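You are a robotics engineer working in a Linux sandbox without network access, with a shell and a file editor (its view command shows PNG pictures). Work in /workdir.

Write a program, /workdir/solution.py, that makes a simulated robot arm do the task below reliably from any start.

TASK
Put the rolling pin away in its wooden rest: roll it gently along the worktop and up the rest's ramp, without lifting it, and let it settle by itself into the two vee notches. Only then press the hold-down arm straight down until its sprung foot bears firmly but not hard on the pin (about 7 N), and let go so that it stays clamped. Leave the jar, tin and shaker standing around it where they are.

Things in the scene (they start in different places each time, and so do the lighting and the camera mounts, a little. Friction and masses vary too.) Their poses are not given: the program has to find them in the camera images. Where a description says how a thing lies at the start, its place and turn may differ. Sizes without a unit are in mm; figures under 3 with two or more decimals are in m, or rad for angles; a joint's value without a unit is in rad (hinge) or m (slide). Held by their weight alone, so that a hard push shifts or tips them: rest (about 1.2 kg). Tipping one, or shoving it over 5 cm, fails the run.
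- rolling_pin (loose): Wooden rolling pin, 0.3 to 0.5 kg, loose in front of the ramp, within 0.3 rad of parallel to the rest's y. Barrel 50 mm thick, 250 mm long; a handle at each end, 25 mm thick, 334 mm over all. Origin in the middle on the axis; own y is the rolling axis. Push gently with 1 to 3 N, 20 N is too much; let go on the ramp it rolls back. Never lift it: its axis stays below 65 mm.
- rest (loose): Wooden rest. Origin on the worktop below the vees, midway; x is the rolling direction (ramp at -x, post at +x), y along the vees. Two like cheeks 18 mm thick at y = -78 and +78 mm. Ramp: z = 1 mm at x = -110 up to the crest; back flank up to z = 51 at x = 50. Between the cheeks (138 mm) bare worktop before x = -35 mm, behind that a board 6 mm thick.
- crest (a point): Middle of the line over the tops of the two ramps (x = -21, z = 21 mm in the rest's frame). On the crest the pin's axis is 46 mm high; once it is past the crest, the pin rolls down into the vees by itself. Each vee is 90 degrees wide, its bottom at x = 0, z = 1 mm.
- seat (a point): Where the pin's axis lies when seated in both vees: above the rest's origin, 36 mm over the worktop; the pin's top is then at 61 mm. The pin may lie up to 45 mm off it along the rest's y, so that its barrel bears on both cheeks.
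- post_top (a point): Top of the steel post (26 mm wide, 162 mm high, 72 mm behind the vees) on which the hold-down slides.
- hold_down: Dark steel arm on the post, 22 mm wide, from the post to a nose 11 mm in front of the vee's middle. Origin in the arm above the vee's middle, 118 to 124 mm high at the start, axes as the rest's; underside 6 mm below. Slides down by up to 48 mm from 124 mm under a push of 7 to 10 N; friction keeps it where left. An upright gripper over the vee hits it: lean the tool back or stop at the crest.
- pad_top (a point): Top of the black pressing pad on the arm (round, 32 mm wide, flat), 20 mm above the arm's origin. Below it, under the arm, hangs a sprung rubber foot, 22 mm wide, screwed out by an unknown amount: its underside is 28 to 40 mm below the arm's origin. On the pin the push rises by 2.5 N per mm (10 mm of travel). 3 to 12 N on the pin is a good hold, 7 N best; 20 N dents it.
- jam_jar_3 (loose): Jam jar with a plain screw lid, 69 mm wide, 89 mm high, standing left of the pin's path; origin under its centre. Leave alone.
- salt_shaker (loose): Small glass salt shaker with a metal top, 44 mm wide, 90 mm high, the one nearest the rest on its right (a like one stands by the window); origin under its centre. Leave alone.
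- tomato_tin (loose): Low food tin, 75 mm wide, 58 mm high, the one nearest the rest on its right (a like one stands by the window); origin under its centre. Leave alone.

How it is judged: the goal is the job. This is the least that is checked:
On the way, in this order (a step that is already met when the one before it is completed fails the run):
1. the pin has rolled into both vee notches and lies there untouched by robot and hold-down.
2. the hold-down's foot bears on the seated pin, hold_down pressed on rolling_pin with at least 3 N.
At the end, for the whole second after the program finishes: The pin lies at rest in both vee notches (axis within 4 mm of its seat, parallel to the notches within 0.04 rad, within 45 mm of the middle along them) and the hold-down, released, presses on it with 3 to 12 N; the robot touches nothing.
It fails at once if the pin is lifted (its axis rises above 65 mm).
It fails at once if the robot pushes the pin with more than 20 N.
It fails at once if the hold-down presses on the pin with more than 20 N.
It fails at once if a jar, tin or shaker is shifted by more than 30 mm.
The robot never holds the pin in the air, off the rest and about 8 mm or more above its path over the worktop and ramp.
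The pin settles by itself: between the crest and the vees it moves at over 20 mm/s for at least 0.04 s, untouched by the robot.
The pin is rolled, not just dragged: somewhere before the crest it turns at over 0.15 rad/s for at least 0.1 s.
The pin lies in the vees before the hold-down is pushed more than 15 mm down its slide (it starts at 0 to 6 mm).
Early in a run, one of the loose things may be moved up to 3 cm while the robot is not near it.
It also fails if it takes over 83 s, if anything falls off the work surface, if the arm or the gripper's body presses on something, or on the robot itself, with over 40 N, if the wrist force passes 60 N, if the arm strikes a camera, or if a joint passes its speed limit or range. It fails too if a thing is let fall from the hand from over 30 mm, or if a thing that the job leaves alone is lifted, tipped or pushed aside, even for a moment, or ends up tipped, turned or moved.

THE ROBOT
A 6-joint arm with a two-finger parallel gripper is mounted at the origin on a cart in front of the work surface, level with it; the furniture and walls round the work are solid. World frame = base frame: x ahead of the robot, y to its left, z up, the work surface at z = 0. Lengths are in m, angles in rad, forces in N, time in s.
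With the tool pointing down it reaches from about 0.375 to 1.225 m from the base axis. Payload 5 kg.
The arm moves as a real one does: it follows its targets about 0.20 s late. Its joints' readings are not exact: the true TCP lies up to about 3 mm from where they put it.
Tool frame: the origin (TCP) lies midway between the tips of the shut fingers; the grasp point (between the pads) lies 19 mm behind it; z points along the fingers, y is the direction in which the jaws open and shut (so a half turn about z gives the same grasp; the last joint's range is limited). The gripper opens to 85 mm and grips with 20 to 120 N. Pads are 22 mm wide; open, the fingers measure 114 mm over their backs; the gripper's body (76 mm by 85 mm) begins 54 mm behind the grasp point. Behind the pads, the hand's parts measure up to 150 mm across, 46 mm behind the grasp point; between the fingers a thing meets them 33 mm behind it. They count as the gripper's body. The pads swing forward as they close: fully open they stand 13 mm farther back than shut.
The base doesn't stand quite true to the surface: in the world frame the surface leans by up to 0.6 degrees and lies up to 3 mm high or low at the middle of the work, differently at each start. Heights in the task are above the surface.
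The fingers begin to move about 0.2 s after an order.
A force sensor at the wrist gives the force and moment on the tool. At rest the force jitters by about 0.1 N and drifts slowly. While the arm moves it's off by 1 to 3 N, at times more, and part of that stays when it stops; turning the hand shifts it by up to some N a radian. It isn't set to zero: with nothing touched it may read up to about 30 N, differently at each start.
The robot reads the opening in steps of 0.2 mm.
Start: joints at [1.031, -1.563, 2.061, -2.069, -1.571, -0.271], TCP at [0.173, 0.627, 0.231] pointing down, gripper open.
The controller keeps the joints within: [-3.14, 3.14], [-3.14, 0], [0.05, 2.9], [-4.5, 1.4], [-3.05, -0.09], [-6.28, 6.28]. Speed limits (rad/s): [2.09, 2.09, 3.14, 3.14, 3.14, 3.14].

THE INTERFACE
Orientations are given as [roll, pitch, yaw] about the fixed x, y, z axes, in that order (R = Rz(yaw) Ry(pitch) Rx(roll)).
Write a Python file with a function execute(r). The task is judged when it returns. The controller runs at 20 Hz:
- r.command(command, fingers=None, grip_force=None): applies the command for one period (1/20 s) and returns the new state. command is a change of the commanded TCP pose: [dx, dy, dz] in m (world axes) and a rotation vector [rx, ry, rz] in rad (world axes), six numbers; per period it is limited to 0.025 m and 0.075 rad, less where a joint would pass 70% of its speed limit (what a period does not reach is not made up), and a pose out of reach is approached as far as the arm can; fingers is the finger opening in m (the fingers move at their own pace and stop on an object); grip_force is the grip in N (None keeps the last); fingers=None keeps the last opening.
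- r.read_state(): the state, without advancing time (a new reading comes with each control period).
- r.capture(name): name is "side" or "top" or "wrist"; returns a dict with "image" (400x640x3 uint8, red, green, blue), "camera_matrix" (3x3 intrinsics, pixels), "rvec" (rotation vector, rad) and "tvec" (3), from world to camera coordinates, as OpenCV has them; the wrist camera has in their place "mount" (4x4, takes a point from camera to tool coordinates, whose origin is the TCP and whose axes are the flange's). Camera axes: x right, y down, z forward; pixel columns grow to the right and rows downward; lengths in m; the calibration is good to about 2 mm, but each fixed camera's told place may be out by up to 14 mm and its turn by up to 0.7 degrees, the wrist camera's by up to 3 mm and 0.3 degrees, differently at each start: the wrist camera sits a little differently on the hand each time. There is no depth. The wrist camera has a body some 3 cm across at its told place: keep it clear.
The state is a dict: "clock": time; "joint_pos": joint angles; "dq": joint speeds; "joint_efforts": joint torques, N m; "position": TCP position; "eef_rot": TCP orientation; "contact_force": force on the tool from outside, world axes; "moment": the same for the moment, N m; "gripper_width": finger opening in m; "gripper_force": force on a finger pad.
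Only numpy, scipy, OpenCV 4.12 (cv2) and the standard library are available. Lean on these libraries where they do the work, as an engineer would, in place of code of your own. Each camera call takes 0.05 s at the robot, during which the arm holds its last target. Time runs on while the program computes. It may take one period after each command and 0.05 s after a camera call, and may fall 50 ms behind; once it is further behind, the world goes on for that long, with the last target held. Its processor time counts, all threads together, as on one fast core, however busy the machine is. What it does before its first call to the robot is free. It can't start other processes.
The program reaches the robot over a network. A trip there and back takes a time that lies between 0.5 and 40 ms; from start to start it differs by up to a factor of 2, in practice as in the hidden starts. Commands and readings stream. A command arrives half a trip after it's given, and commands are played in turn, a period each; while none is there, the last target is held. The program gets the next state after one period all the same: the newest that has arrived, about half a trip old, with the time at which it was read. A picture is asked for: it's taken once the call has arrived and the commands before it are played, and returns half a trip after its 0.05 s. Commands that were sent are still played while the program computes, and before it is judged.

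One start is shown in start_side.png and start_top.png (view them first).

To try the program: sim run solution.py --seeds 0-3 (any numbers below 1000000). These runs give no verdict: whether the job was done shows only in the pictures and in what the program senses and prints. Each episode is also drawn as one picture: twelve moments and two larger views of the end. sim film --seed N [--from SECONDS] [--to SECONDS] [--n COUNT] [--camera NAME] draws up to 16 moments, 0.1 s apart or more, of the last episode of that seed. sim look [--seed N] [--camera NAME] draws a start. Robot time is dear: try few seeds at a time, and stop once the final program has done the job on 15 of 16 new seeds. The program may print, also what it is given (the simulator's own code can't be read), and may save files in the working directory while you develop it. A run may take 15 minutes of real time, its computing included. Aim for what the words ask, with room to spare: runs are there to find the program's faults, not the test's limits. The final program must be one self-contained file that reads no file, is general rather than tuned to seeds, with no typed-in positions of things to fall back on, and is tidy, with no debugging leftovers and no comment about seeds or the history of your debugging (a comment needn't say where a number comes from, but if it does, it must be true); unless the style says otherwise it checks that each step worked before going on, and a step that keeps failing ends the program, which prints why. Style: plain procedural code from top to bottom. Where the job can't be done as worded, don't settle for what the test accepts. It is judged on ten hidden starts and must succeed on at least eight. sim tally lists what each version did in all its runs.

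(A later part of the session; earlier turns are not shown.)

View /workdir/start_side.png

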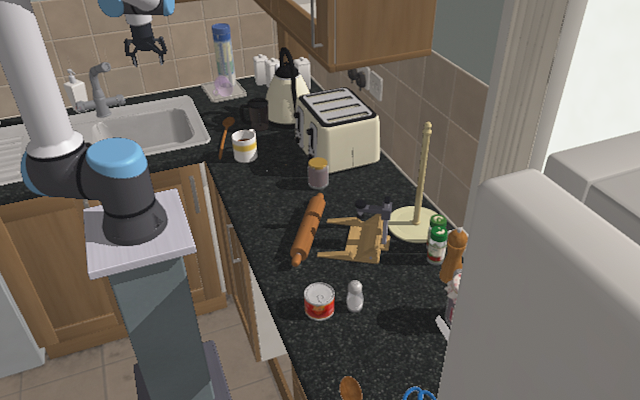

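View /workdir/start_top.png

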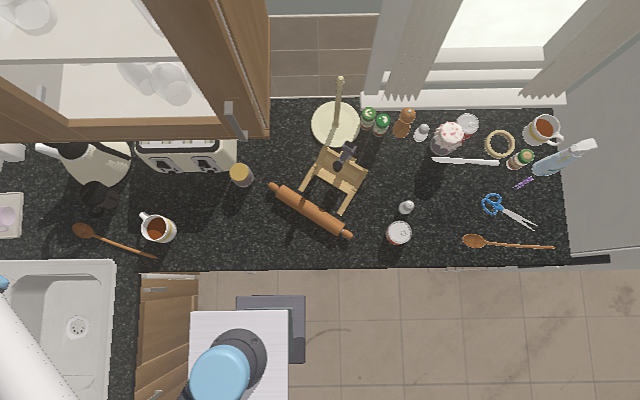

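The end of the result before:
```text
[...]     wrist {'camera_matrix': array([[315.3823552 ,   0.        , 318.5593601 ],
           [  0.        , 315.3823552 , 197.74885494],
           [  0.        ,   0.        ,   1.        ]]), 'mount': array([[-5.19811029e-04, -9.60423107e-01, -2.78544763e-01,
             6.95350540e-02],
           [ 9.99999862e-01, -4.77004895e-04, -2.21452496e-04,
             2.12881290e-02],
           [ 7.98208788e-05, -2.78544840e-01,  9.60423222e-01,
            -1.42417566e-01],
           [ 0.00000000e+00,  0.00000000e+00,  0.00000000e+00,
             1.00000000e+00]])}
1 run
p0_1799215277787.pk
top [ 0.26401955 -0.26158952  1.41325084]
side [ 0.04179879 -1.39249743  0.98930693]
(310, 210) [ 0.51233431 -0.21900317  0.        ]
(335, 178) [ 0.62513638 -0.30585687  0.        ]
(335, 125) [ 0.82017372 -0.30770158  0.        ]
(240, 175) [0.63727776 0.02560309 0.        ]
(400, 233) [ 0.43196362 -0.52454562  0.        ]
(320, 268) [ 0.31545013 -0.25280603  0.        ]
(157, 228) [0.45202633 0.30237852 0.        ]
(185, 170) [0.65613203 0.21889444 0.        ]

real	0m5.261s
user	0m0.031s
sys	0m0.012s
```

```bash
cd /workdir; cat > k.py <<'E'
import pickle,glob,cv2,numpy as np
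s,c=pickle.load(open(glob.glob('d/p0*')[0],'rb'))
def P(n):
  R=cv2.Rodrigues(np.array(c[n]['rvec']))[0];return c[n]['camera_matrix']@np.c_[R,c[n]['tvec']]
for nm,a,b in [('cup',(268,138),(330,67)),('towel',(340,79),(428,124)),('pad',(338,166),(362,208)),('jar',(240,174),(318,163))]:
  X=cv2.triangulatePoints(P('top'),P('side'),np.array(a,float),np.array(b,float));X=X[:,0]/X[3];print(nm,X[:3],[(P(n)@X)[:2]/(P(n)@X)[2] for n in('top','side')])
def fk(q,d=(.1807,0,0,.17415,.11985,.11655),a=(0,-.6127,-.57155,0,0,0)):
  T=np.diag([-1,-1,1,1.]);o=[]
  for t,dd,aa,al in zip(q,d,a,(np.pi/2,0,0,np.pi/2,-np.pi/2,0)):
    ct,st,ca,sa=np.cos(t),np.sin(t),np.cos(al),np.sin(al)
    T=T@np.array([[ct,-st*ca,st*sa,aa*ct],[st,ct*ca,-ct*sa,aa*st],[0,sa,ca,dd],[0,0,0,1]]);o.append(T[:3,3])
  return np.array(o)
print(fk(s['joint_pos']),s['position'])
E
python3 k.py; for s in $(seq 7 30); do sim look --seed $s --camera top >/dev/null; done; python3 -c "
import cv2,numpy as np
I=[cv2.imread(f'pics/look_{i}.png')[100:300,200:440] for i in range(9,33)]
cv2.imwrite('m.png',np.vstack([np.hstack(I[i:i+6]) for i in range(0,24,6)]))"
```

View /workdir/m.png

```text
cup [ 0.59982074 -0.12475035  0.43563372] [array([266.29722538, 144.19840452]), array([333.39154478,  65.81142769])]
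towel [ 0.81314615 -0.30513465  0.30411371] [array([337.2040327 ,  87.64013652]), array([433.43739499, 121.4411298 ])]
pad [ 0.61842446 -0.30684685  0.0819635 ] [array([336.04136801, 173.79390458]), array([367.46531004, 206.14748466])]
jar [0.61223973 0.0193755  0.04752395] [array([238.85654016, 178.59742309]), array([320.82941136, 162.19820065])]
[[0.         0.         0.1807    ]
 [0.00235702 0.00393373 0.79338284]
 [0.26045114 0.4346781  0.52040643]
 [0.11106484 0.52418763 0.52040643]
 [0.17266528 0.62699525 0.52041439]
 [0.17266967 0.62700165 0.40386439]] [0.17263476 0.62665016 0.23132708]
```

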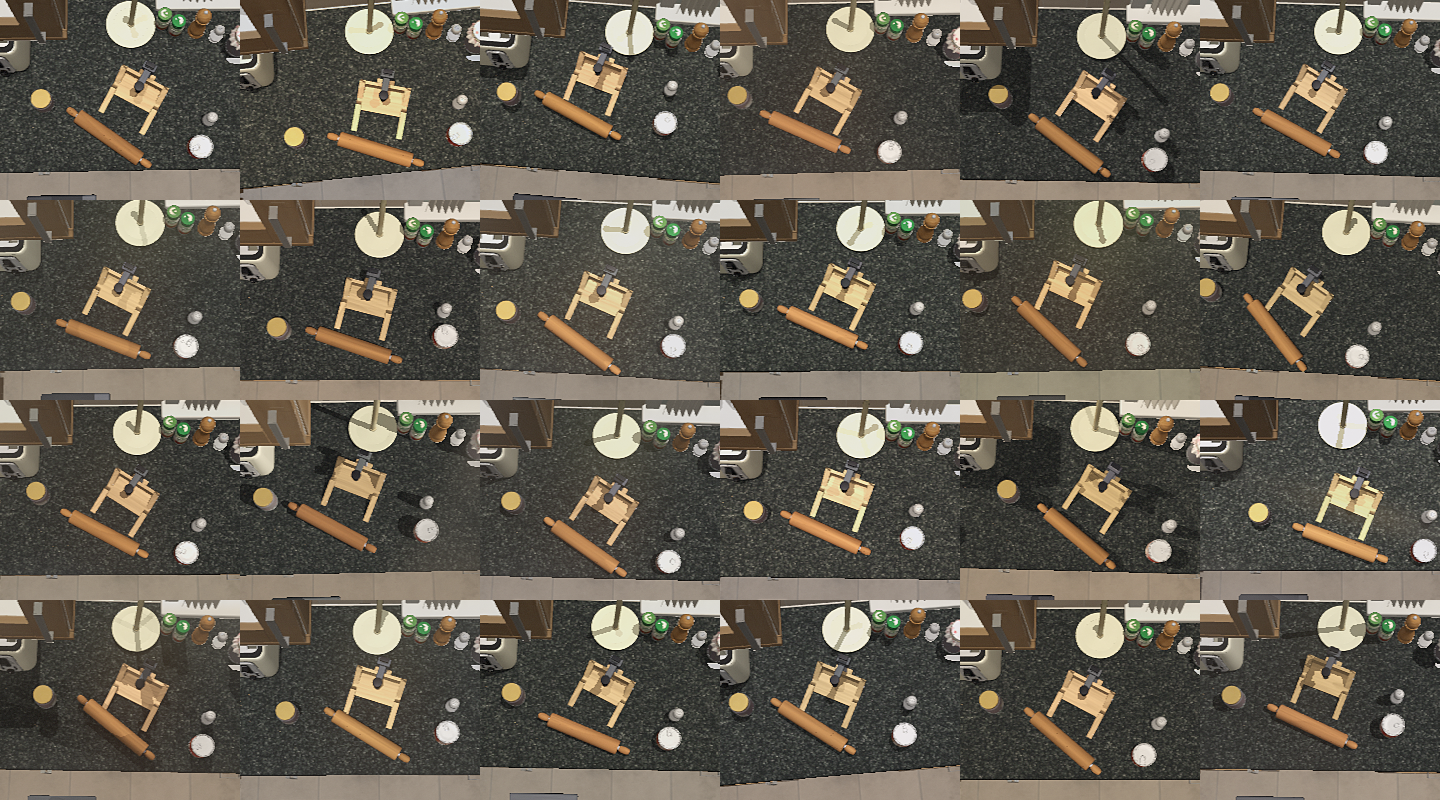

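```bash
cd /workdir; cat > p1.py <<'E'
import numpy as np, pickle, time, cv2
from scipy.spatial.transform import Rotation as Ro
def tool(yaw,lean): return Ro.from_euler('xyz',[np.pi,-lean,yaw])
def move(r,p,R,v=.25):
    s=r.read_state();p0=s['position'];R0=Ro.from_euler('xyz',s['eef_rot'])
    d=np.r_[p-p0,(R*R0.inv()).as_rotvec()]
    n=int(20*max(.6,1.57*np.linalg.norm(d[:3])/v,1.57*np.linalg.norm(d[3:])/.9))
    for k in np.diff(.5-.5*np.cos(np.linspace(0,np.pi,n+1))): r.command(d*k)
    for k in range(12): s=r.command(np.zeros(6))
    print(round(s['clock'],2),(s['position']-p).round(4),s['joint_pos'].round(2),s['contact_force'].round(1))
def execute(r):
    c=r.capture('top');side=r.capture('side')
    P=c['camera_matrix']@np.c_[cv2.Rodrigues(c['rvec'])[0],c['tvec']]
    G=np.array([[.004,0,.3],[0,.004,-.7],[0,0,.025],[0,0,1]])
    im=cv2.warpPerspective(c['image'],P@G,(130,220),flags=cv2.WARP_INVERSE_MAP|1).astype(np.float32)
    m=((im[...,0]-im[...,2])>45).astype(np.float32)
    y,x=np.mgrid[-45:46,-45:46]*.004;best=(0,)
    for a in np.arange(-1.2,.6,.05):
        u=x*np.cos(a)+y*np.sin(a);v=-x*np.sin(a)+y*np.cos(a)
        k=((abs(v)<.125)*(2.*(abs(u)<.025)-(abs(u)<.045))).astype(np.float32)
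        _,sc,_,l=cv2.minMaxLoc(cv2.filter2D(m,-1,k,borderType=0));best=max(best,(sc,a,l))
    _,a,l=best;p=(G@[*l,1])[:3];print(best,p)
    a=.5*(a+np.arctan2(p[1],p[0]))
    Z=Ro.from_euler('z',a);p[2]=0
    move(r,np.array([.42,.3,.24]),tool(.6,0),.4)
    V=[]
    for o,ln in [((0,0,.2),.2),((.08,-.06,.2),.2),((.10,0,.19),.25),((-.02,0,.12),.3)]:
        move(r,p+Z.apply(o),tool(a,ln),.35)
        w=r.capture('wrist');V.append((r.read_state(),w))
    pickle.dump((c,side,V),open(f"/workdir/d/p1_{int(time.time()*1000)}.pk","wb"))
E
sim run p1.py --seeds 0-2;python3 -c "
import pickle,glob,cv2,numpy as np
A=[[w['image'][...,::-1] for s,w in pickle.load(open(f,'rb'))[2]] for f in sorted(glob.glob('d/p1*'))]
cv2.imwrite('m.png',np.hstack([np.vstack(a) for a in A]))"
```

View /workdir/m.png

```text
seed 0: ran (10.75 s)
  peaks (forces smoothed over 0.04 s; joint_speed as a share of its limit): {'wrist_N': 1.91, 'joint_speed': 0.41}
  printed:
    (741.0, np.float64(-0.49999999999999933), (35, 108)) [ 0.44  -0.268  0.025]
    2.35 [-0.      0.0001  0.    ] [ 0.28 -1.82  2.26 -2.02 -1.57 -0.32] [  8.2  14.5 -25. ]
    5.5 [ 0. -0.  0.] [-0.94 -1.86  2.43 -2.32 -1.49 -0.41] [  8.4  13.  -24.7]
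    6.78 [-0.      0.0001  0.    ] [-0.98 -1.69  2.3  -2.36 -1.48 -0.45] [  8.4  13.2 -24.6]
    8.07 [-0. -0.  0.] [-0.87 -1.66  2.32 -2.46 -1.49 -0.34] [  8.5  13.  -24.5]
    9.35 [ 0.0001 -0.      0.    ] [-0.99 -1.8   2.61 -2.65 -1.44 -0.45] [  8.7  12.9 -24.4]
seed 1: ran (10.51 s)
  peaks (forces smoothed over 0.04 s; joint_speed as a share of its limit): {'wrist_N': 1.93, 'joint_speed': 0.44}
  printed:
    (716.0, np.float64(-0.5499999999999994), (29, 123)) [ 0.416 -0.208  0.025]
    2.37 [-0.  0.  0.] [ 0.28 -1.82  2.26 -2.02 -1.57 -0.32] [  1.8 -14.1  -6.6]
    5.22 [ 0. -0.  0.] [-0.9  -1.99  2.5  -2.27 -1.49 -0.38] [  0.8 -13.4  -6.4]
    6.51 [-0.      0.0001 -0.    ] [-0.95 -1.8   2.38 -2.34 -1.49 -0.44] [  0.8 -13.4  -6.5]
    7.8 [-0.     -0.0001 -0.    ] [-0.83 -1.76  2.4  -2.45 -1.49 -0.31] [  0.7 -13.5  -6.3]
    9.09 [ 0.0001 -0.      0.    ] [-0.96 -1.94  2.69 -2.59 -1.44 -0.43] [  0.8 -13.5  -6.7]
seed 2: ran (10.71 s)
  peaks (forces smoothed over 0.04 s; joint_speed as a share of its limit): {'wrist_N': 1.92, 'joint_speed': 0.44}
  printed:
    (756.0, np.float64(-0.5999999999999994), (27, 113)) [ 0.408 -0.248  0.025]
    2.37 [-0.  0. -0.] [ 0.28 -1.82  2.26 -2.02 -1.57 -0.32] [ -0.9  -5.6 -21.2]
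    5.42 [ 0. -0.  0.] [-0.97 -1.95  2.48 -2.28 -1.49 -0.39] [ -1.3  -5.5 -21.2]
    6.71 [-0.      0.0001  0.    ] [-1.02 -1.77  2.36 -2.35 -1.48 -0.44] [ -1.1  -5.7 -21.4]
    8.0 [-0. -0.  0.] [-0.9  -1.73  2.38 -2.45 -1.49 -0.32] [ -1.   -5.7 -21.3]
    9.29 [ 0.0001 -0.0001  0.0001] [-1.03 -1.9   2.67 -2.61 -1.44 -0.43] [ -1.   -5.8 -21.4]
seed 0 drawn, picture: /workdir/pics/film_4_0.png
seed 1 drawn, picture: /workdir/pics/film_4_1.png
seed 2 drawn, picture: /workdir/pics/film_4_2.png
3 run
```

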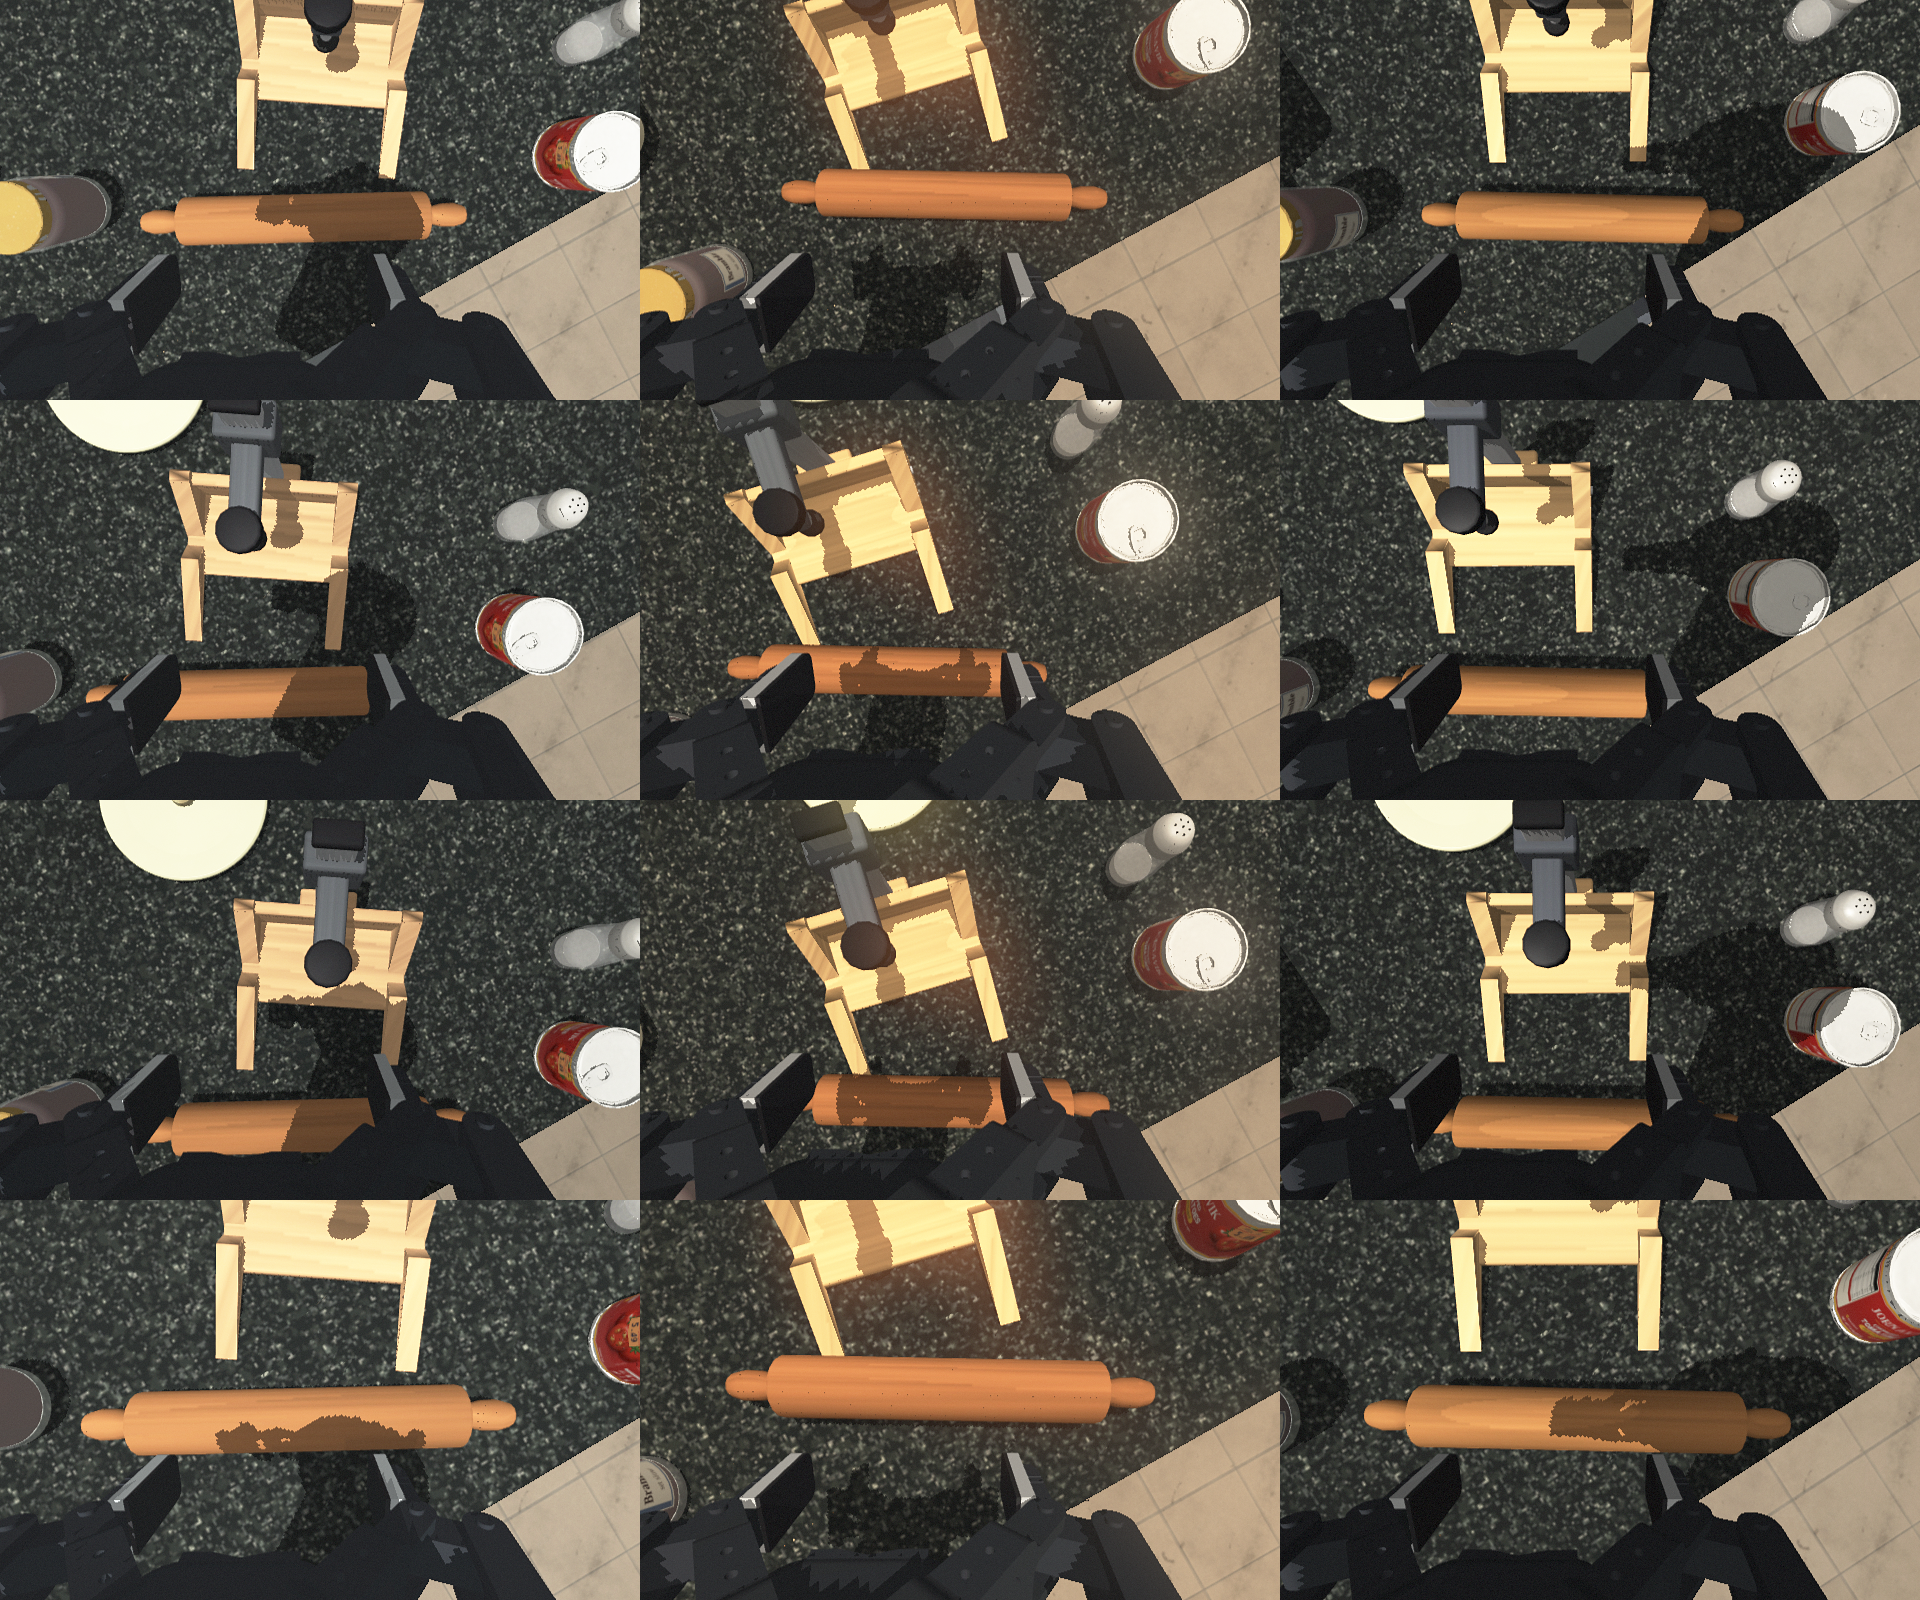

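```bash
cd /workdir; cat > head.py <<'E'
"""Roll the rolling pin up the ramp into its rest, then clamp it with the hold-down.

Lengths are in m, angles in rad, forces in N. A pose is [x, y, z, yaw] in the world frame.
"""
import cv2
import numpy as np
from scipy.ndimage import gaussian_filter1d, map_coordinates
from scipy.optimize import least_squares
from scipy.spatial.transform import Rotation

PERIOD = 0.05

# The pin.
RADIUS = 0.025
BARREL_END = 0.125
HANDLE_END = 0.167

# The rest, in its own frame.
CHEEK_INNER, CHEEK_OUTER = 0.069, 0.087
TOE_X, CREST_X, BOARD_X, BACK_X = -0.110, -0.021, -0.035, 0.050
CHEEK_PROFILE = ([TOE_X, CREST_X, 0.0, BACK_X], [0.001, 0.021, 0.001, 0.051])
BOARD_Z = 0.006
SEAT_Z = 0.036

E
cat > vis.py <<'E'

class StepFailed(Exception):
    """A step did not work and the job cannot go on."""


# ---------------------------------------------------------------- frames

def to_world(pose, points):
    return Rotation.from_euler("z", pose[3]).apply(points) + pose[:3]


def to_local(pose, points):
    return Rotation.from_euler("z", -pose[3]).apply(points - pose[:3])


def relative(rest, pin):
    """The pin's pose in the rest's frame."""
    return np.r_[to_local(rest, pin[:3]), pin[3] - rest[3]]


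# ---------------------------------------------------------------- vision

def take_view(r, name):
    """Take a picture; return its projection, its viewpoint and two colour maps."""
    shot = r.capture(name)
    if name == "wrist":
        state = r.read_state()
        tool = Rotation.from_euler("xyz", state["eef_rot"]).as_matrix()
        turn = (tool @ shot["mount"][:3, :3]).T
        eye = state["position"] + tool @ shot["mount"][:3, 3]
    else:
        turn = cv2.Rodrigues(shot["rvec"])[0]
        eye = -turn.T @ shot["tvec"]
    red, green, blue = cv2.split(shot["image"].astype(np.float32))
    # Both maps are near 0 on the worktop and near 1 on their wood, lit or shaded.
    return {"projection": shot["camera_matrix"] @ np.c_[turn, -turn @ eye],
            "eye": eye,
            "rest": np.clip((red - blue) / 75, 0, 1.2),
            "pin": np.clip(6 * (red - green) / (red + green + 40), 0, 1.2)}


def project(view, points):
    pixels = np.c_[points, np.ones(len(points))] @ view["projection"].T
    return pixels[:, :2] / pixels[:, 2:]


def rest_footprint(x, y):
    within = (x > TOE_X) & (x < BACK_X + 0.01) & (abs(y) < CHEEK_OUTER)
    return within & ((x > BOARD_X) | (abs(y) > CHEEK_INNER))


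def pin_footprint(x, y):
    return (abs(y) < HANDLE_END) & (abs(x) < np.where(abs(y) < BARREL_END, RADIUS, RADIUS / 2))


def match_footprint(view, colour, footprint, centre, reach, yaws):
    """Rough pose of a thing within `reach` of `centre`, by template matching in plan view."""
    cell, margin = 0.004, 46
    half = int(reach / cell)
    corner = centre[:2] - (half + margin) * cell
    grid = np.array([[cell, 0, corner[0]], [0, cell, corner[1]], [0, 0, centre[2]], [0, 0, 1]])
    size = 2 * (half + margin) + 1
    plan = cv2.warpPerspective(np.minimum(view[colour], 1), view["projection"] @ grid,
                               (size, size), flags=cv2.WARP_INVERSE_MAP | cv2.INTER_LINEAR)
    y, x = np.mgrid[-margin:margin + 1, -margin:margin + 1] * cell
    best_score, best_pose = -np.inf, None
    for yaw in yaws:
        c, s = np.cos(yaw), np.sin(yaw)
        inside = footprint(c * x + s * y, c * y - s * x).astype(np.float32)
        template = inside - cv2.GaussianBlur(inside, (0, 0), 3)
        template /= (template * inside).sum()
        _, score, _, at = cv2.minMaxLoc(cv2.matchTemplate(plan, template, cv2.TM_CCORR))
        if score > best_score:
            best_score = score
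            best_pose = np.r_[centre[:2] + (np.array(at) - half) * cell, centre[2], yaw]
    return best_pose, best_score


def rest_outline(eye):
    """Points on the rest's silhouette seen from `eye`, each with its outward direction."""
    rows = []
    for side in (-1, 1):
        for y, out, last_x in ((side * CHEEK_OUTER, side, BACK_X),
                               (side * CHEEK_INNER, -side, BOARD_X)):
            wall_seen = (eye[1] - y) * out > 0
            for x in np.arange(TOE_X + 0.005, last_x - 0.005, 0.005):
                rows.append([x, y, 0 if wall_seen else np.interp(x, *CHEEK_PROFILE), 0, out, 0])
        for y in np.linspace(CHEEK_INNER + 0.004, CHEEK_OUTER - 0.004, 6):
            rows.append([TOE_X, side * y, 0.0005, -1, 0, 0])
    for y in np.linspace(-0.055, 0.055, 20):
        rows.append([BOARD_X, y, 0 if eye[0] < BOARD_X else BOARD_Z, -1, 0, 0])
    return np.hsplit(np.array(rows), 2)


def pin_outline(eye):
    """Points on the pin's silhouette seen from `eye`, each with its outward direction."""
    facing = np.arctan2(eye[2], eye[0])
    grazing = np.arccos(RADIUS / np.hypot(eye[0], eye[2]))
    rows = []
    for side in (-1, 1):
        c, s = np.cos(facing + side * grazing), np.sin(facing + side * grazing)
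        for y in np.linspace(-0.115, 0.115, 40):
            rows.append([RADIUS * c, y, RADIUS * s, c, 0, s])
        for angle in facing + np.array([-1.0, -0.9, -0.8, -0.7, 0.7, 0.8, 0.9, 1.0]):
            rows.append([RADIUS * np.cos(angle), side * BARREL_END, RADIUS * np.sin(angle),
                         0, side, 0])
    return np.hsplit(np.array(rows), 2)


def find_edges(view, colour, outline, pose, span):
    """Look up to `span` pixels across the predicted outline for where the colour ends."""
    points, outward = outline(to_local(pose, view["eye"]))
    pixels = project(view, to_world(pose, points))
    normals = project(view, to_world(pose, points + 0.001 * outward)) - pixels
    normals /= np.linalg.norm(normals, axis=1, keepdims=True)
    steps = np.arange(-span - 2, span + 2.01, 0.25)
    lines = pixels[:, None] + steps[:, None] * normals[:, None]
    profiles = map_coordinates(view[colour], [lines[..., 1], lines[..., 0]], order=1, cval=np.nan)
    fall = np.nan_to_num(-4 * gaussian_filter1d(profiles, 3, axis=1, order=1))
    found = fall.max(axis=1) > 0.1
    edges = pixels + steps[fall.argmax(axis=1), None] * normals
    return points[found], normals[found], edges[found], len(points)


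def edge_errors(pose, views, matches):
    return np.concatenate([((project(view, to_world(pose, points)) - edges) * normals).sum(axis=1)
                           for view, (points, normals, edges, _) in zip(views, matches)])


def fit_outline(views, colour, outline, guess, known_height=False):
    """Refine a pose on the views' edges; also return the share of the outline that fits."""
    weight = 2e4 if known_height else 10
    pose = guess
    for span in (14, 7, 3, 2):
        matches = [find_edges(view, colour, outline, pose, span) for view in views]
        if min(len(match[0]) for match in matches) < 10:
            return guess, 0.0
        pose = least_squares(
            lambda p: np.r_[edge_errors(p, views, matches), weight * (p[2] - guess[2])],
            pose, loss="cauchy", f_scale=span / 3, x_scale=[1, 1, 1, 10], max_nfev=15).x
    fitting = np.sum(abs(edge_errors(pose, views, matches)) < 1.5)
    return pose, fitting / sum(match[3] for match in matches)

E
cat head.py vis.py > v.py; cat > t1.py <<'E'
from v import *
import pickle,glob,time
np.set_printoptions(precision=4,suppress=True)
class F:
    def __init__(s,c,st=None): s.c=c;s.s=st
    def capture(s,n): return s.c
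    def read_state(s): return s.s
def draw(im,v,o,p,col):
    for u in project(v,to_world(p,o(to_local(p,v['eye']))[0])): cv2.circle(im,tuple(int(round(a*2+.5)) for a in u),1,col,-1)
if __name__=='__main__':
  O=[]
  for f in sorted(glob.glob('d/p1*')):
    c,_,V=pickle.load(open(f,'rb'));t=time.time()
    top=take_view(F(c),'top');g,sc=match_footprint(top,'rest',rest_footprint,np.array([.7,0,.01]),.6,np.arange(-1.5,1.5,.08));print('top',g,sc,time.time()-t)
    W=[take_view(F(w,s),'wrist') for s,w in V];t=time.time()
    g,sc=match_footprint(W[1],'rest',rest_footprint,g,.07,g[3]+np.arange(-.3,.31,.03));print(g,sc);g[2]=0
    rest,q=fit_outline(W,'rest',rest_outline,g);print('rest',rest,q,time.time()-t)
    for w in W: p,q=fit_outline([w],'rest',rest_outline,g);print('   ',relative(rest,p),q)
    g,sc=match_footprint(W[0],'pin',pin_footprint,to_world(rest,[-.16,0,.025]),.1,rest[3]+np.arange(-.5,.5,.03));print(g,sc)
    pin,q=fit_outline([W[0],W[3]],'pin',pin_outline,g);print('pin',relative(rest,pin),q)
    for w in W: p,q=fit_outline([w],'pin',pin_outline,g,True);print('   ',relative(rest,p),q)
    im=cv2.resize(V[0][1]['image'][...,::-1],None,fx=2,fy=2);draw(im,W[0],rest_outline,rest,(0,0,255));draw(im,W[0],pin_outline,pin,(0,255,0));O.append(im[:520,260:960])
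  cv2.imwrite('m.png',np.hstack(O))
  for i in [*range(1,7),*range(9,33)]:
    c['image']=cv2.imread(f'pics/look_{i}.png')[...,::-1];top=take_view(F(c),'top')
    g,sc=match_footprint(top,'rest',rest_footprint,np.array([.7,0,.01]),.6,np.arange(-1.5,1.5,.04))
    p,s2=match_footprint(top,'pin',pin_footprint,to_world(g,[-.16,0,.015]),.1,g[3]+np.arange(-.5,.5,.02));print(i,g,round(sc,2),relative(g,p),round(s2,2),np.hypot(*p[:2]).round(3))
E
python3 t1.py
```

View /workdir/m.png

```text
top [ 0.56  -0.368  0.01  -0.62 ] 0.5986377000808716 0.06332015991210938
[ 0.556 -0.364  0.01  -0.59 ] 0.5891611576080322
rest [ 0.5552 -0.3645  0.004  -0.5915] 0.9364406779661016 0.042165517807006836
    [ 0.      0.0001  0.0005 -0.0013] 0.9915254237288136
    [-0.0002 -0.0002  0.0002 -0.0007] 1.0
    [-0.0001  0.0003 -0.0008 -0.0002] 0.8559322033898306
    [ 0.0001 -0.0003 -0.      0.    ] 0.9067796610169492
[ 0.4304 -0.2673  0.029  -0.4915] 0.7969249486923218
pin [-0.1571  0.0094  0.0223  0.0919] 1.0
    [-0.1568  0.0106  0.025   0.0926] 0.9166666666666666
    [-0.1566  0.0097  0.025   0.0951] 0.8125
    [-0.1561  0.0079  0.025   0.0951] 0.6145833333333334
    [-0.1571  0.011   0.025   0.092 ] 0.9166666666666666
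top [ 0.564 -0.236  0.01  -0.22 ] 0.564469575881958 0.054429054260253906
[ 0.572 -0.248  0.01  -0.19 ] 0.384705126285553
rest [ 0.5744 -0.2508  0.0013 -0.2212] 0.8940677966101694 0.0421903133392334
    [ 0.0002  0.0001  0.0006 -0.0002] 0.8898305084745762
    [-0.0002 -0.0001 -0.0005 -0.0002] 0.9322033898305084
    [-0.0003  0.0002 -0.0004  0.0007] 0.9491525423728814
    [ 0.0003  0.     -0.0001  0.001 ] 0.7711864406779662
[ 0.4263 -0.2197  0.0263 -0.5412] 0.6343798041343689
pin [-0.1504 -0.0037  0.0223 -0.3057] 0.9947916666666666
    [-0.1498 -0.0026  0.025  -0.3064] 0.9166666666666666
    [-0.1478  0.0036  0.025  -0.307 ] 0.8229166666666666
    [-0.1504 -0.005   0.025  -0.3053] 0.7083333333333334
    [-0.1512 -0.0055  0.025  -0.3054] 0.9270833333333334
top [ 0.564 -0.32   0.01  -0.54 ] 0.5824437141418457 0.05495762825012207
[ 0.552 -0.324  0.01  -0.57 ] 0.5721105337142944
rest [ 0.5513 -0.3236  0.0001 -0.5659] 0.9661016949152542 0.04009199142456055
    [ 0.0001 -0.0002  0.0005 -0.0019] 0.9915254237288136
    [-0.0001 -0.0001 -0.0003  0.0006] 0.9915254237288136
    [-0.0002  0.0005 -0.0007 -0.0005] 1.0
    [ 0.0003 -0.0002 -0.0001 -0.0021] 0.8220338983050848
[ 0.4002 -0.2459  0.0251 -0.5859] 0.831492006778717
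pin [-0.1696 -0.0176  0.0216 -0.0307] 1.0
    [-0.1691 -0.0163  0.025  -0.0309] 0.9166666666666666
    [-0.1684 -0.0169  0.025  -0.0293] 0.7916666666666666
    [-0.1685 -0.0194  0.025  -0.0278] 0.6666666666666666
    [-0.1693 -0.0156  0.025  -0.0298] 0.9166666666666666
1 [ 0.596 -0.24   0.01  -0.26 ] 0.49 [-0.1512 -0.0018  0.015  -0.28  ] 0.78 0.493
2 [ 0.564 -0.32   0.01  -0.58 ] 0.6 [-0.1702 -0.021   0.015  -0.02  ] 0.76 0.477
3 [ 0.6   -0.268  0.01  -0.38 ] 0.59 [-0.1607 -0.0089  0.015  -0.28  ] 0.73 0.497
4 [ 0.524 -0.344  0.01  -0.22 ] 0.52 [-0.1609  0.0039  0.015  -0.06  ] 0.73 0.478
5 [ 0.532 -0.316  0.01  -0.5  ] 0.55 [-0.1737 -0.0166  0.015   0.14  ] 0.77 0.446
6 [ 0.548 -0.364  0.01  -0.5  ] 0.46 [-0.1527 -0.0051  0.015  -0.26  ] 0.6 0.507
9 [ 0.548 -0.316  0.01  -0.5  ] 0.54 [-0.1747  0.0102  0.015  -0.14  ] 0.76 0.458
10 [ 0.516 -0.336  0.01  -0.22 ] 0.49 [-0.1591 -0.0039  0.015  -0.1   ] 0.78 0.472
11 [ 0.612 -0.256  0.01  -0.38 ] 0.56 [-0.1496  0.0171  0.015  -0.16  ] 0.74 0.514
12 [ 0.552 -0.232  0.01  -0.54 ] 0.53 [-0.1579  0.0199  0.015   0.1   ] 0.67 0.447
13 [ 0.528 -0.312  0.01  -0.62 ] 0.56 [-0.1763 -0.0116  0.015  -0.06  ] 0.75 0.437
14 [ 0.556 -0.248  0.01  -0.58 ] 0.61 [-0.1534 -0.01    0.015   0.04  ] 0.75 0.456
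15 [ 0.548 -0.26   0.01  -0.5  ] 0.51 [-0.1593 -0.0179  0.015   0.1   ] 0.66 0.447
16 [ 0.52  -0.288  0.01  -0.3  ] 0.56 [-0.1535  0.0062  0.015  -0.06  ] 0.76 0.444
17 [ 0.532 -0.264  0.01  -0.46 ] 0.44 [-0.1653  0.0108  0.015  -0.2   ] 0.63 0.429
18 [ 0.564 -0.28   0.01  -0.5  ] 0.58 [-0.1498  0.0147  0.015   0.04  ] 0.75 0.481
19 [ 0.572 -0.232  0.01  -0.5  ] 0.42 [-0.1654  0.0016  0.015  -0.28  ] 0.62 0.454
20 [ 0.548 -0.2    0.01  -0.62 ] 0.6 [-0.1558  0.0079  0.015  -0.3   ] 0.75 0.438
21 [ 0.544 -0.292  0.01  -0.58 ] 0.55 [-0.1533  0.0044  0.015   0.06  ] 0.73 0.465
22 [ 0.592 -0.248  0.01  -0.38 ] 0.57 [-0.1726  0.0208  0.015  -0.14  ] 0.78 0.469
23 [ 0.516 -0.288  0.01  -0.62 ] 0.54 [-0.1651 -0.0135  0.015  -0.02  ] 0.66 0.425
24 [ 0.552 -0.276  0.01  -0.38 ] 0.52 [-0.1481  0.0134  0.015  -0.08  ] 0.8 0.468
25 [ 0.552 -0.332  0.01  -0.62 ] 0.61 [-0.1684 -0.0158  0.015  -0.1   ] 0.75 0.475
26 [ 0.524 -0.368  0.01  -0.42 ] 0.41 [-0.1482 -0.0166  0.015   0.02  ] 0.69 0.5
27 [ 0.56  -0.324  0.01  -0.5  ] 0.48 [-0.1463  0.0166  0.015  -0.22  ] 0.53 0.5
28 [ 0.564 -0.32   0.01  -0.34 ] 0.52 [-0.1584 -0.0164  0.015  -0.24  ] 0.62 0.497
29 [ 0.576 -0.28   0.01  -0.54 ] 0.58 [-0.1772 -0.0103  0.015   0.1   ] 0.76 0.463
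30 [ 0.568 -0.244  0.01  -0.42 ] 0.54 [-0.1446  0.0244  0.015  -0.18  ] 0.71 0.475
31 [ 0.536 -0.276  0.01  -0.54 ] 0.58 [-0.1634 -0.0021  0.015  -0.2   ] 0.75 0.44
32 [ 0.6  -0.28  0.01 -0.38] 0.54 [-0.1667 -0.0156  0.015  -0.1   ] 0.71 0.497
```

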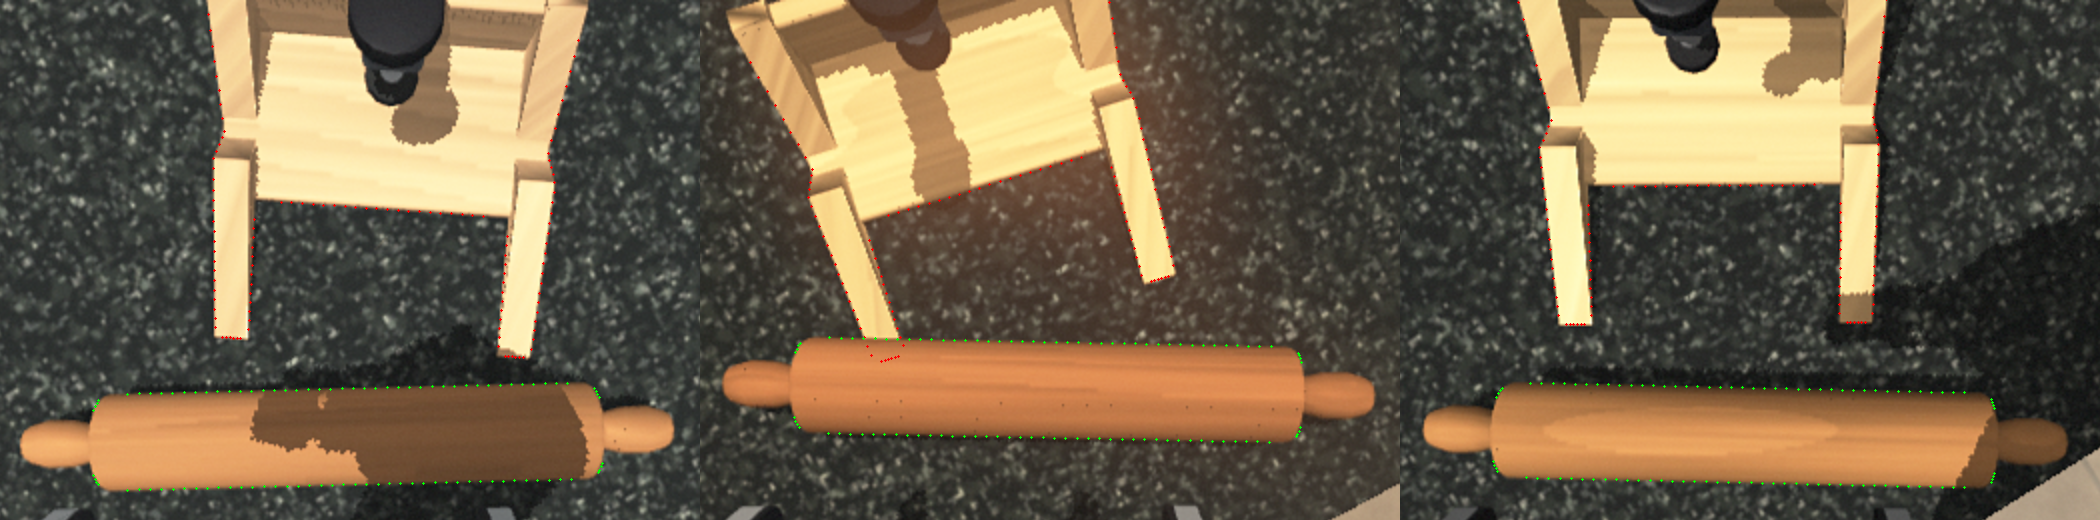

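```bash
cd /workdir; sed -i 's/^BARREL_END = 0.125/BARREL_END = 0.1235           # where the rounded end leaves the full radius/' head.py
cat > head2.py <<'E'
AXIS_PATH = ([-0.117, -0.024], [RADIUS, 0.046])     # x and z of the pin's axis up the ramp

# The hold-down.
PAD_HIGHEST, PAD_LOWEST = 0.144, 0.138              # top of the pad at the start
SPRING_RATE = 2500.0
CLAMP_FORCE = 7.0

# The robot.
SHOULDER_Z, WRIST_SIDEWAYS = 0.181, 0.174
WRIST_IN_TOOL = np.array([-0.120, 0.0, -0.289])     # the first wrist joint
WRIST_CLEARANCE = 0.19                              # kept between that joint and the shoulder
FINGER_HALF_WIDTH, FINGER_SPREAD, OPEN_SETBACK = 0.011, 0.050, 0.013

# Rolling.
ROLL_SPEED = 0.02
ROLL_FORCE_LIMIT = 12.0
RELEASE_X = CREST_X + 0.006
TIP_CLEARANCE = 0.007

E
cat > mot.py <<'E'

# ---------------------------------------------------------------- motion

def tool_turn(yaw, lean):
    """Tool pointing down, its tips ahead of the wrist by the angle `lean`, camera in front."""
    return Rotation.from_euler("xyz", [np.pi, -lean, yaw])


def tool_pose(r):
    state = r.read_state()
    return state["position"], Rotation.from_euler("xyz", state["eef_rot"])


def pose_change(start, end):
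    return np.r_[end[0] - start[0], (end[1] * start[1].inv()).as_rotvec()]


def hold(r, seconds):
    """Stand still; return the mean force reading."""
    return np.mean([r.command(np.zeros(6))["contact_force"]
                    for _ in range(round(seconds / PERIOD))], axis=0)


def move(r, position, turn, speed=0.2):
    """Move the tool along a straight line with a smooth start and stop."""
    for _ in range(3):
        change = pose_change(tool_pose(r), (position, turn))
        seconds = max(0.5, np.linalg.norm(change[:3]) / speed, np.linalg.norm(change[3:]) / 0.6)
        for share in np.diff(-np.cos(np.linspace(0, np.pi, int(seconds / PERIOD) + 1)) / 2):
            r.command(change * share)
        hold(r, 0.5)
        error = pose_change(tool_pose(r), (position, turn))
        if np.linalg.norm(error[:3]) < 0.002 and np.linalg.norm(error[3:]) < 0.02:
            return
    raise StepFailed(f"the arm does not reach {position.round(3)}")


def pushing_pose(rest, x):
    """Tool pose at which both open fingers touch a square pin whose axis is at `x`."""
    axis = np.array([x, 0, np.interp(x, *AXIS_PATH)])
    for lean in np.arange(np.interp(x, [-0.125, -0.075], LEANS), -0.1, -0.002):
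        face = np.array([np.cos(lean), 0, np.sin(lean)])
        along = np.array([np.sin(lean), 0, -np.cos(lean)])
        abreast = axis - (RADIUS + FINGER_HALF_WIDTH) * face
        room = (abreast[2] - FINGER_HALF_WIDTH * face[2] - TIP_CLEARANCE) / face[0]
        position = to_world(rest, abreast + (min(room, 0.008) + OPEN_SETBACK) * along)
        turn = tool_turn(rest[3], lean)
        wrist = position + turn.apply(WRIST_IN_TOOL) - [0, 0, SHOULDER_Z]
        if wrist @ wrist - WRIST_SIDEWAYS ** 2 > WRIST_CLEARANCE ** 2:
            break
    return position, turn

E
python3 - <<'E'
s=open('/workdir/mot.py').read()
s=s.replace('''        wrist = position + turn.apply(WRIST_IN_TOOL) - [0, 0, SHOULDER_Z]
        if wrist @ wrist - WRIST_SIDEWAYS ** 2 > WRIST_CLEARANCE ** 2:
''','''        if wrist_to_shoulder(position, turn) > WRIST_CLEARANCE:
''').replace('''def pushing_pose''','''def wrist_to_shoulder(position, turn):
    """Distance between the axes of the shoulder and the first wrist joint at a tool pose."""
    pointing = turn.apply([0, 0, 1])
    wrist = position - TOOL_LENGTH * pointing
    ahead = np.sqrt(max(wrist[0] ** 2 + wrist[1] ** 2 - WRIST_SIDEWAYS ** 2, 0))
    return np.hypot(ahead + WRIST_LENGTH * pointing[2],
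                    wrist[2] - WRIST_LENGTH * np.hypot(*pointing[:2]) - SHOULDER_Z)


def pushing_pose''')
open('/workdir/mot.py','w').write(s)
s=open('/workdir/head2.py').read()
s=s.replace('''SHOULDER_Z, WRIST_SIDEWAYS = 0.181, 0.174
WRIST_IN_TOOL = np.array([-0.120, 0.0, -0.289])     # the first wrist joint
WRIST_CLEARANCE = 0.19                              # kept between that joint and the shoulder
''','''SHOULDER_Z, WRIST_SIDEWAYS, WRIST_LENGTH, TOOL_LENGTH = 0.181, 0.174, 0.120, 0.289
WRIST_CLEARANCE = 0.19                              # kept between wrist and shoulder axes
''')
open('/workdir/head2.py','w').write(s)
E
cat > ex.py <<'E'
LEANS=[.3,.5]
import pickle,time
def execute(r):
    np.set_printoptions(precision=4,suppress=True,linewidth=150)
    top=take_view(r,'top');g,sc=match_footprint(top,'rest',rest_footprint,np.array([.7,0,.01]),.6,np.arange(-1.5,1.5,.08));g[2]=0
    move(r,np.array([.42,.3,.24]),tool_turn(.6,0),.25)
    W=[]
    for o in [(-.10,0,.19),(-.17,0,.13)]:
        move(r,to_world(g,o),tool_turn(g[3],.25),.25);W.append(take_view(r,'wrist'))
    g,sc=match_footprint(W[0],'rest',rest_footprint,g+[0,0,.01,0],.07,g[3]+np.arange(-.3,.31,.03));g[2]=0
    rest,q=fit_outline(W,'rest',rest_outline,g);print('rest',rest,q)
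    g,sc=match_footprint(W[1],'pin',pin_footprint,to_world(rest,[-.16,0,.025]),.1,rest[3]+np.arange(-.5,.5,.03))
    pin,q=fit_outline(W[1:],'pin',pin_outline,g,True);rel=relative(rest,pin);print('pin',rel,q)
    x0=rel[0]+rel[1]*np.tan(rel[3])-FINGER_SPREAD*abs(np.tan(rel[3]))-.012
    xs=np.arange(x0,RELEASE_X,ROLL_SPEED*PERIOD);P=[pushing_pose(rest,x) for x in xs]
    move(r,P[0][0]+Rotation.from_euler('z',rest[3]).apply([-.003,0,.07]),P[0][1]);move(r,*P[0],.06);f0=hold(r,.3);print(r.read_state()['joint_pos'])
    IM=[]
    for i in range(1,len(P)):
        s=r.command(pose_change(P[i-1],P[i]));f=s['contact_force']-f0
        if np.linalg.norm(f)>14: print('force',f);return
        if i%10==0 or i==len(P)-1:
            v=take_view(r,'wrist');IM.append(r.capture('wrist')['image'])
            g,sc=match_footprint(v,'pin',pin_footprint,to_world(rest,[xs[i]+.01,0,np.interp(xs[i],*AXIS_PATH)]),.05,rest[3]+np.arange(-.4,.41,.05))
            pin,q=fit_outline([v],'pin',pin_outline,g,True)
            print(round(s['clock'],1),xs[i].round(4),s['eef_rot'][1].round(2),Rotation.from_euler('z',-rest[3]).apply(f).round(1),relative(rest,pin),round(sc,2),round(q,2))
    hold(r,1);move(r,*pushing_pose(rest,-.04))
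    move(r,to_world(rest,[-.07,0,.17]),tool_turn(rest[3],.2));v=take_view(r,'wrist');IM.append(r.capture('wrist')['image'])
    g,sc=match_footprint(v,'pin',pin_footprint,to_world(rest,[0,0,SEAT_Z]),.05,[rest[3]])
    pin,q=fit_outline([v],'pin',pin_outline,g,True);print('seat',relative(rest,pin),sc,q)
    r2,q2=fit_outline([v],'rest',rest_outline,rest,True);print('rest',relative(rest,r2),q2)
    L=[]
    if q>.4 and abs(relative(rest,pin)[0])<.005:
        r.command(np.zeros(6),fingers=0,grip_force=60)
        move(r,to_world(rest,[0,0,.165]),tool_turn(rest[3],0));IM.append(r.capture('wrist')['image']);move(r,to_world(rest,[0,0,.152]),tool_turn(rest[3],0));f0=hold(r,.5);z=.152
        def st(dz):
            nonlocal z;z+=dz;s=r.command([0,0,dz,0,0,0]);L.append([s['clock'],z,s['position'][2]-rest[2],*(s['contact_force']-f0)]);return L[-1][-1]
        while z>.1 and st(-.0002)<13.5: pass
        for i in range(30): st(0)
        for i in range(40): st(.0001)
        move(r,to_world(rest,[0,0,.17]),tool_turn(rest[3],0))
    pickle.dump((IM,np.array(L)),open(f"/workdir/d/p2_{int(time.time()*1000)}.pk","wb"))
E
cat head.py head2.py vis.py mot.py ex.py > p2.py; sim run p2.py --seeds 1-2; python3 -c "import matplotlib"
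```

```text
seed 1: ran (42.77 s, 0.08 s of it while the program computed)
  peaks (forces smoothed over 0.04 s; joint_speed as a share of its limit): {'wrist_N': 17.89, 'joint_speed': 0.53}
  printed:
    rest [ 0.5735 -0.2513  0.0013 -0.2212] 0.8601694915254238
    pin [-0.1505 -0.004   0.025  -0.3057] 1.0
    [-1.1064 -1.5762  2.8223 -3.0105 -1.3398 -0.8628]
    9.4 -0.1671 -0.3 [-0.2  0.1 -0.1] [-0.1538 -0.016   0.025  -0.3053] 0.5 0.81
    10.1 -0.1571 -0.3 [-0.  -0.1  0.2] [-0.1516 -0.0174  0.025  -0.3047] 0.53 0.81
    10.8 -0.1471 -0.3 [-1.5 -0.2  0.4] [-0.143  -0.014   0.0237 -0.2602] 0.53 0.83
    11.5 -0.1371 -0.3 [-0.9 -0.8  0. ] [-0.1358 -0.0146  0.0234 -0.1915] 0.54 0.83
    12.2 -0.1271 -0.3 [-1.4 -0.4  0.5] [-0.1278 -0.0114  0.0232 -0.1201] 0.51 0.83
    12.9 -0.1171 -0.31 [-0.8 -0.6  0. ] [-0.1207 -0.0105  0.0231 -0.0451] 0.57 0.83
    13.6 -0.1071 -0.35 [-2.7 -0.1  1.1] [-0.1119 -0.0068  0.024   0.0011] 0.55 0.83
    14.2 -0.0971 -0.39 [-2.6 -0.2  1.2] [-0.102  -0.0066  0.0259  0.0013] 0.53 0.81
    14.9 -0.0871 -0.43 [-2.8 -0.1  0.4] [-0.0919 -0.0067  0.0281  0.0015] 0.51 0.8
    15.6 -0.0771 -0.47 [-2.7 -0.1  0.1] [-0.0815 -0.0097  0.0306  0.0012] 0.5 0.83
    16.3 -0.0671 -0.5 [-2.6  0.3  0.1] [-0.0717 -0.01    0.0332  0.0009] 0.49 0.79
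    17.0 -0.0571 -0.5 [-2.6 -0.2  0.4] [-0.0615 -0.0103  0.0357  0.0011] 0.5 0.78
    17.7 -0.0471 -0.5 [-2.5 -0.1 -0.1] [-0.0517 -0.0102  0.0378  0.0012] 0.5 0.79
    18.4 -0.0371 -0.5 [-2.4 -0.   0. ] [-0.0416 -0.0087  0.0399  0.0014] 0.5 0.78
    19.0 -0.0271 -0.5 [-2.5 -0.3 -0.1] [-0.0313 -0.0091  0.042   0.0011] 0.5 0.8
    19.7 -0.0171 -0.5 [-2.  -0.1  0.3] [-0.0214 -0.009   0.0433  0.0013] 0.49 0.8
    20.0 -0.0151 -0.5 [-0.1 -0.  -0.3] [ 0.0003 -0.0046  0.0334  0.0028] 0.41 0.75
    seat [-0.0001  0.0008  0.036   0.0007] 0.5500612854957581 0.8541666666666666
    rest [-0.0004  0.0001 -0.      0.0001] 0.8220338983050848
seed 2: ran (42.01 s, 0.07 s of it while the program computed)
  peaks (forces smoothed over 0.04 s; joint_speed as a share of its limit): {'wrist_N': 18.54, 'joint_speed': 0.56}
  printed:
    rest [ 0.5513 -0.3235 -0.0002 -0.5666] 0.9661016949152542
    pin [-0.1694 -0.0176  0.025  -0.0296] 0.9375
    [-1.0313 -1.5259  2.8265 -3.1377 -1.4396 -0.4471]
    9.6 -0.1723 -0.3 [ 0.3 -0.1  0.2] [-0.1692 -0.0234  0.0233 -0.0304] 0.53 0.83
    10.3 -0.1623 -0.3 [-0.7 -0.1  0.1] [-0.1671 -0.0104  0.0233 -0.0295] 0.54 0.83
    11.0 -0.1523 -0.3 [-0.3 -0.1  0.2] [-0.1577 -0.024   0.0237 -0.0284] 0.55 0.83
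    11.7 -0.1423 -0.3 [-0.2  0.2 -0. ] [-0.1475 -0.0107  0.0241 -0.0277] 0.55 0.83
    12.4 -0.1323 -0.3 [-0.3  0.1  0.1] [-0.1374 -0.011   0.0239 -0.0266] 0.57 0.81
    13.1 -0.1223 -0.3 [-0.2  0.2 -0.1] [-0.1275 -0.0116  0.0236 -0.0256] 0.59 0.8
    13.8 -0.1123 -0.33 [-1.6 -0.6 -0.1] [-0.1177 -0.0091  0.0232 -0.0171] 0.61 0.81
    14.4 -0.1023 -0.37 [-3.  -0.1  1.1] [-0.1084 -0.0158  0.025  -0.0013] 0.66 0.85
    15.1 -0.0923 -0.41 [-3.3  0.1  1. ] [-0.0983 -0.0158  0.0273 -0.0014] 0.66 0.85
    15.8 -0.0823 -0.45 [-3.2  0.3  0.7] [-0.088  -0.0154  0.0296 -0.0009] 0.64 0.85
    16.5 -0.0723 -0.49 [-2.6 -0.3  0.2] [-0.078  -0.0151  0.0314 -0.001 ] 0.6 0.83
    17.2 -0.0623 -0.5 [-3.1 -0.4  0.2] [-0.0676 -0.0239  0.0333 -0.0009] 0.58 0.83
    17.9 -0.0523 -0.5 [-2.9  0.2  0.3] [-0.0578 -0.024   0.0354 -0.0008] 0.58 0.83
    18.6 -0.0423 -0.5 [-3.1  0.4 -0.3] [-0.0477 -0.0235  0.0377 -0.0009] 0.59 0.81
    19.2 -0.0323 -0.5 [-2.7 -0.1  0.2] [-0.0375 -0.0244  0.0399 -0.0009] 0.59 0.82
    19.9 -0.0223 -0.5 [-3.2  0.  -0. ] [-0.0277 -0.0241  0.042  -0.0007] 0.59 0.82
    20.4 -0.0153 -0.5 [-2.   0.   0.7] [-0.0204 -0.0092  0.043  -0.0007] 0.59 0.81
    seat [ 0.0004 -0.0184  0.036   0.0005] 0.6254878044128418 0.84375
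    rest [-0.      0.0003 -0.      0.0018] 0.8389830508474576
seed 1 drawn, picture: /workdir/pics/film_6_1.png
seed 2 drawn, picture: /workdir/pics/film_6_2.png
2 run
Traceback (most recent call last):
  File "<string>", line 1, in <module>
    import matplotlib
ModuleNotFoundError: No module named 'matplotlib'
```

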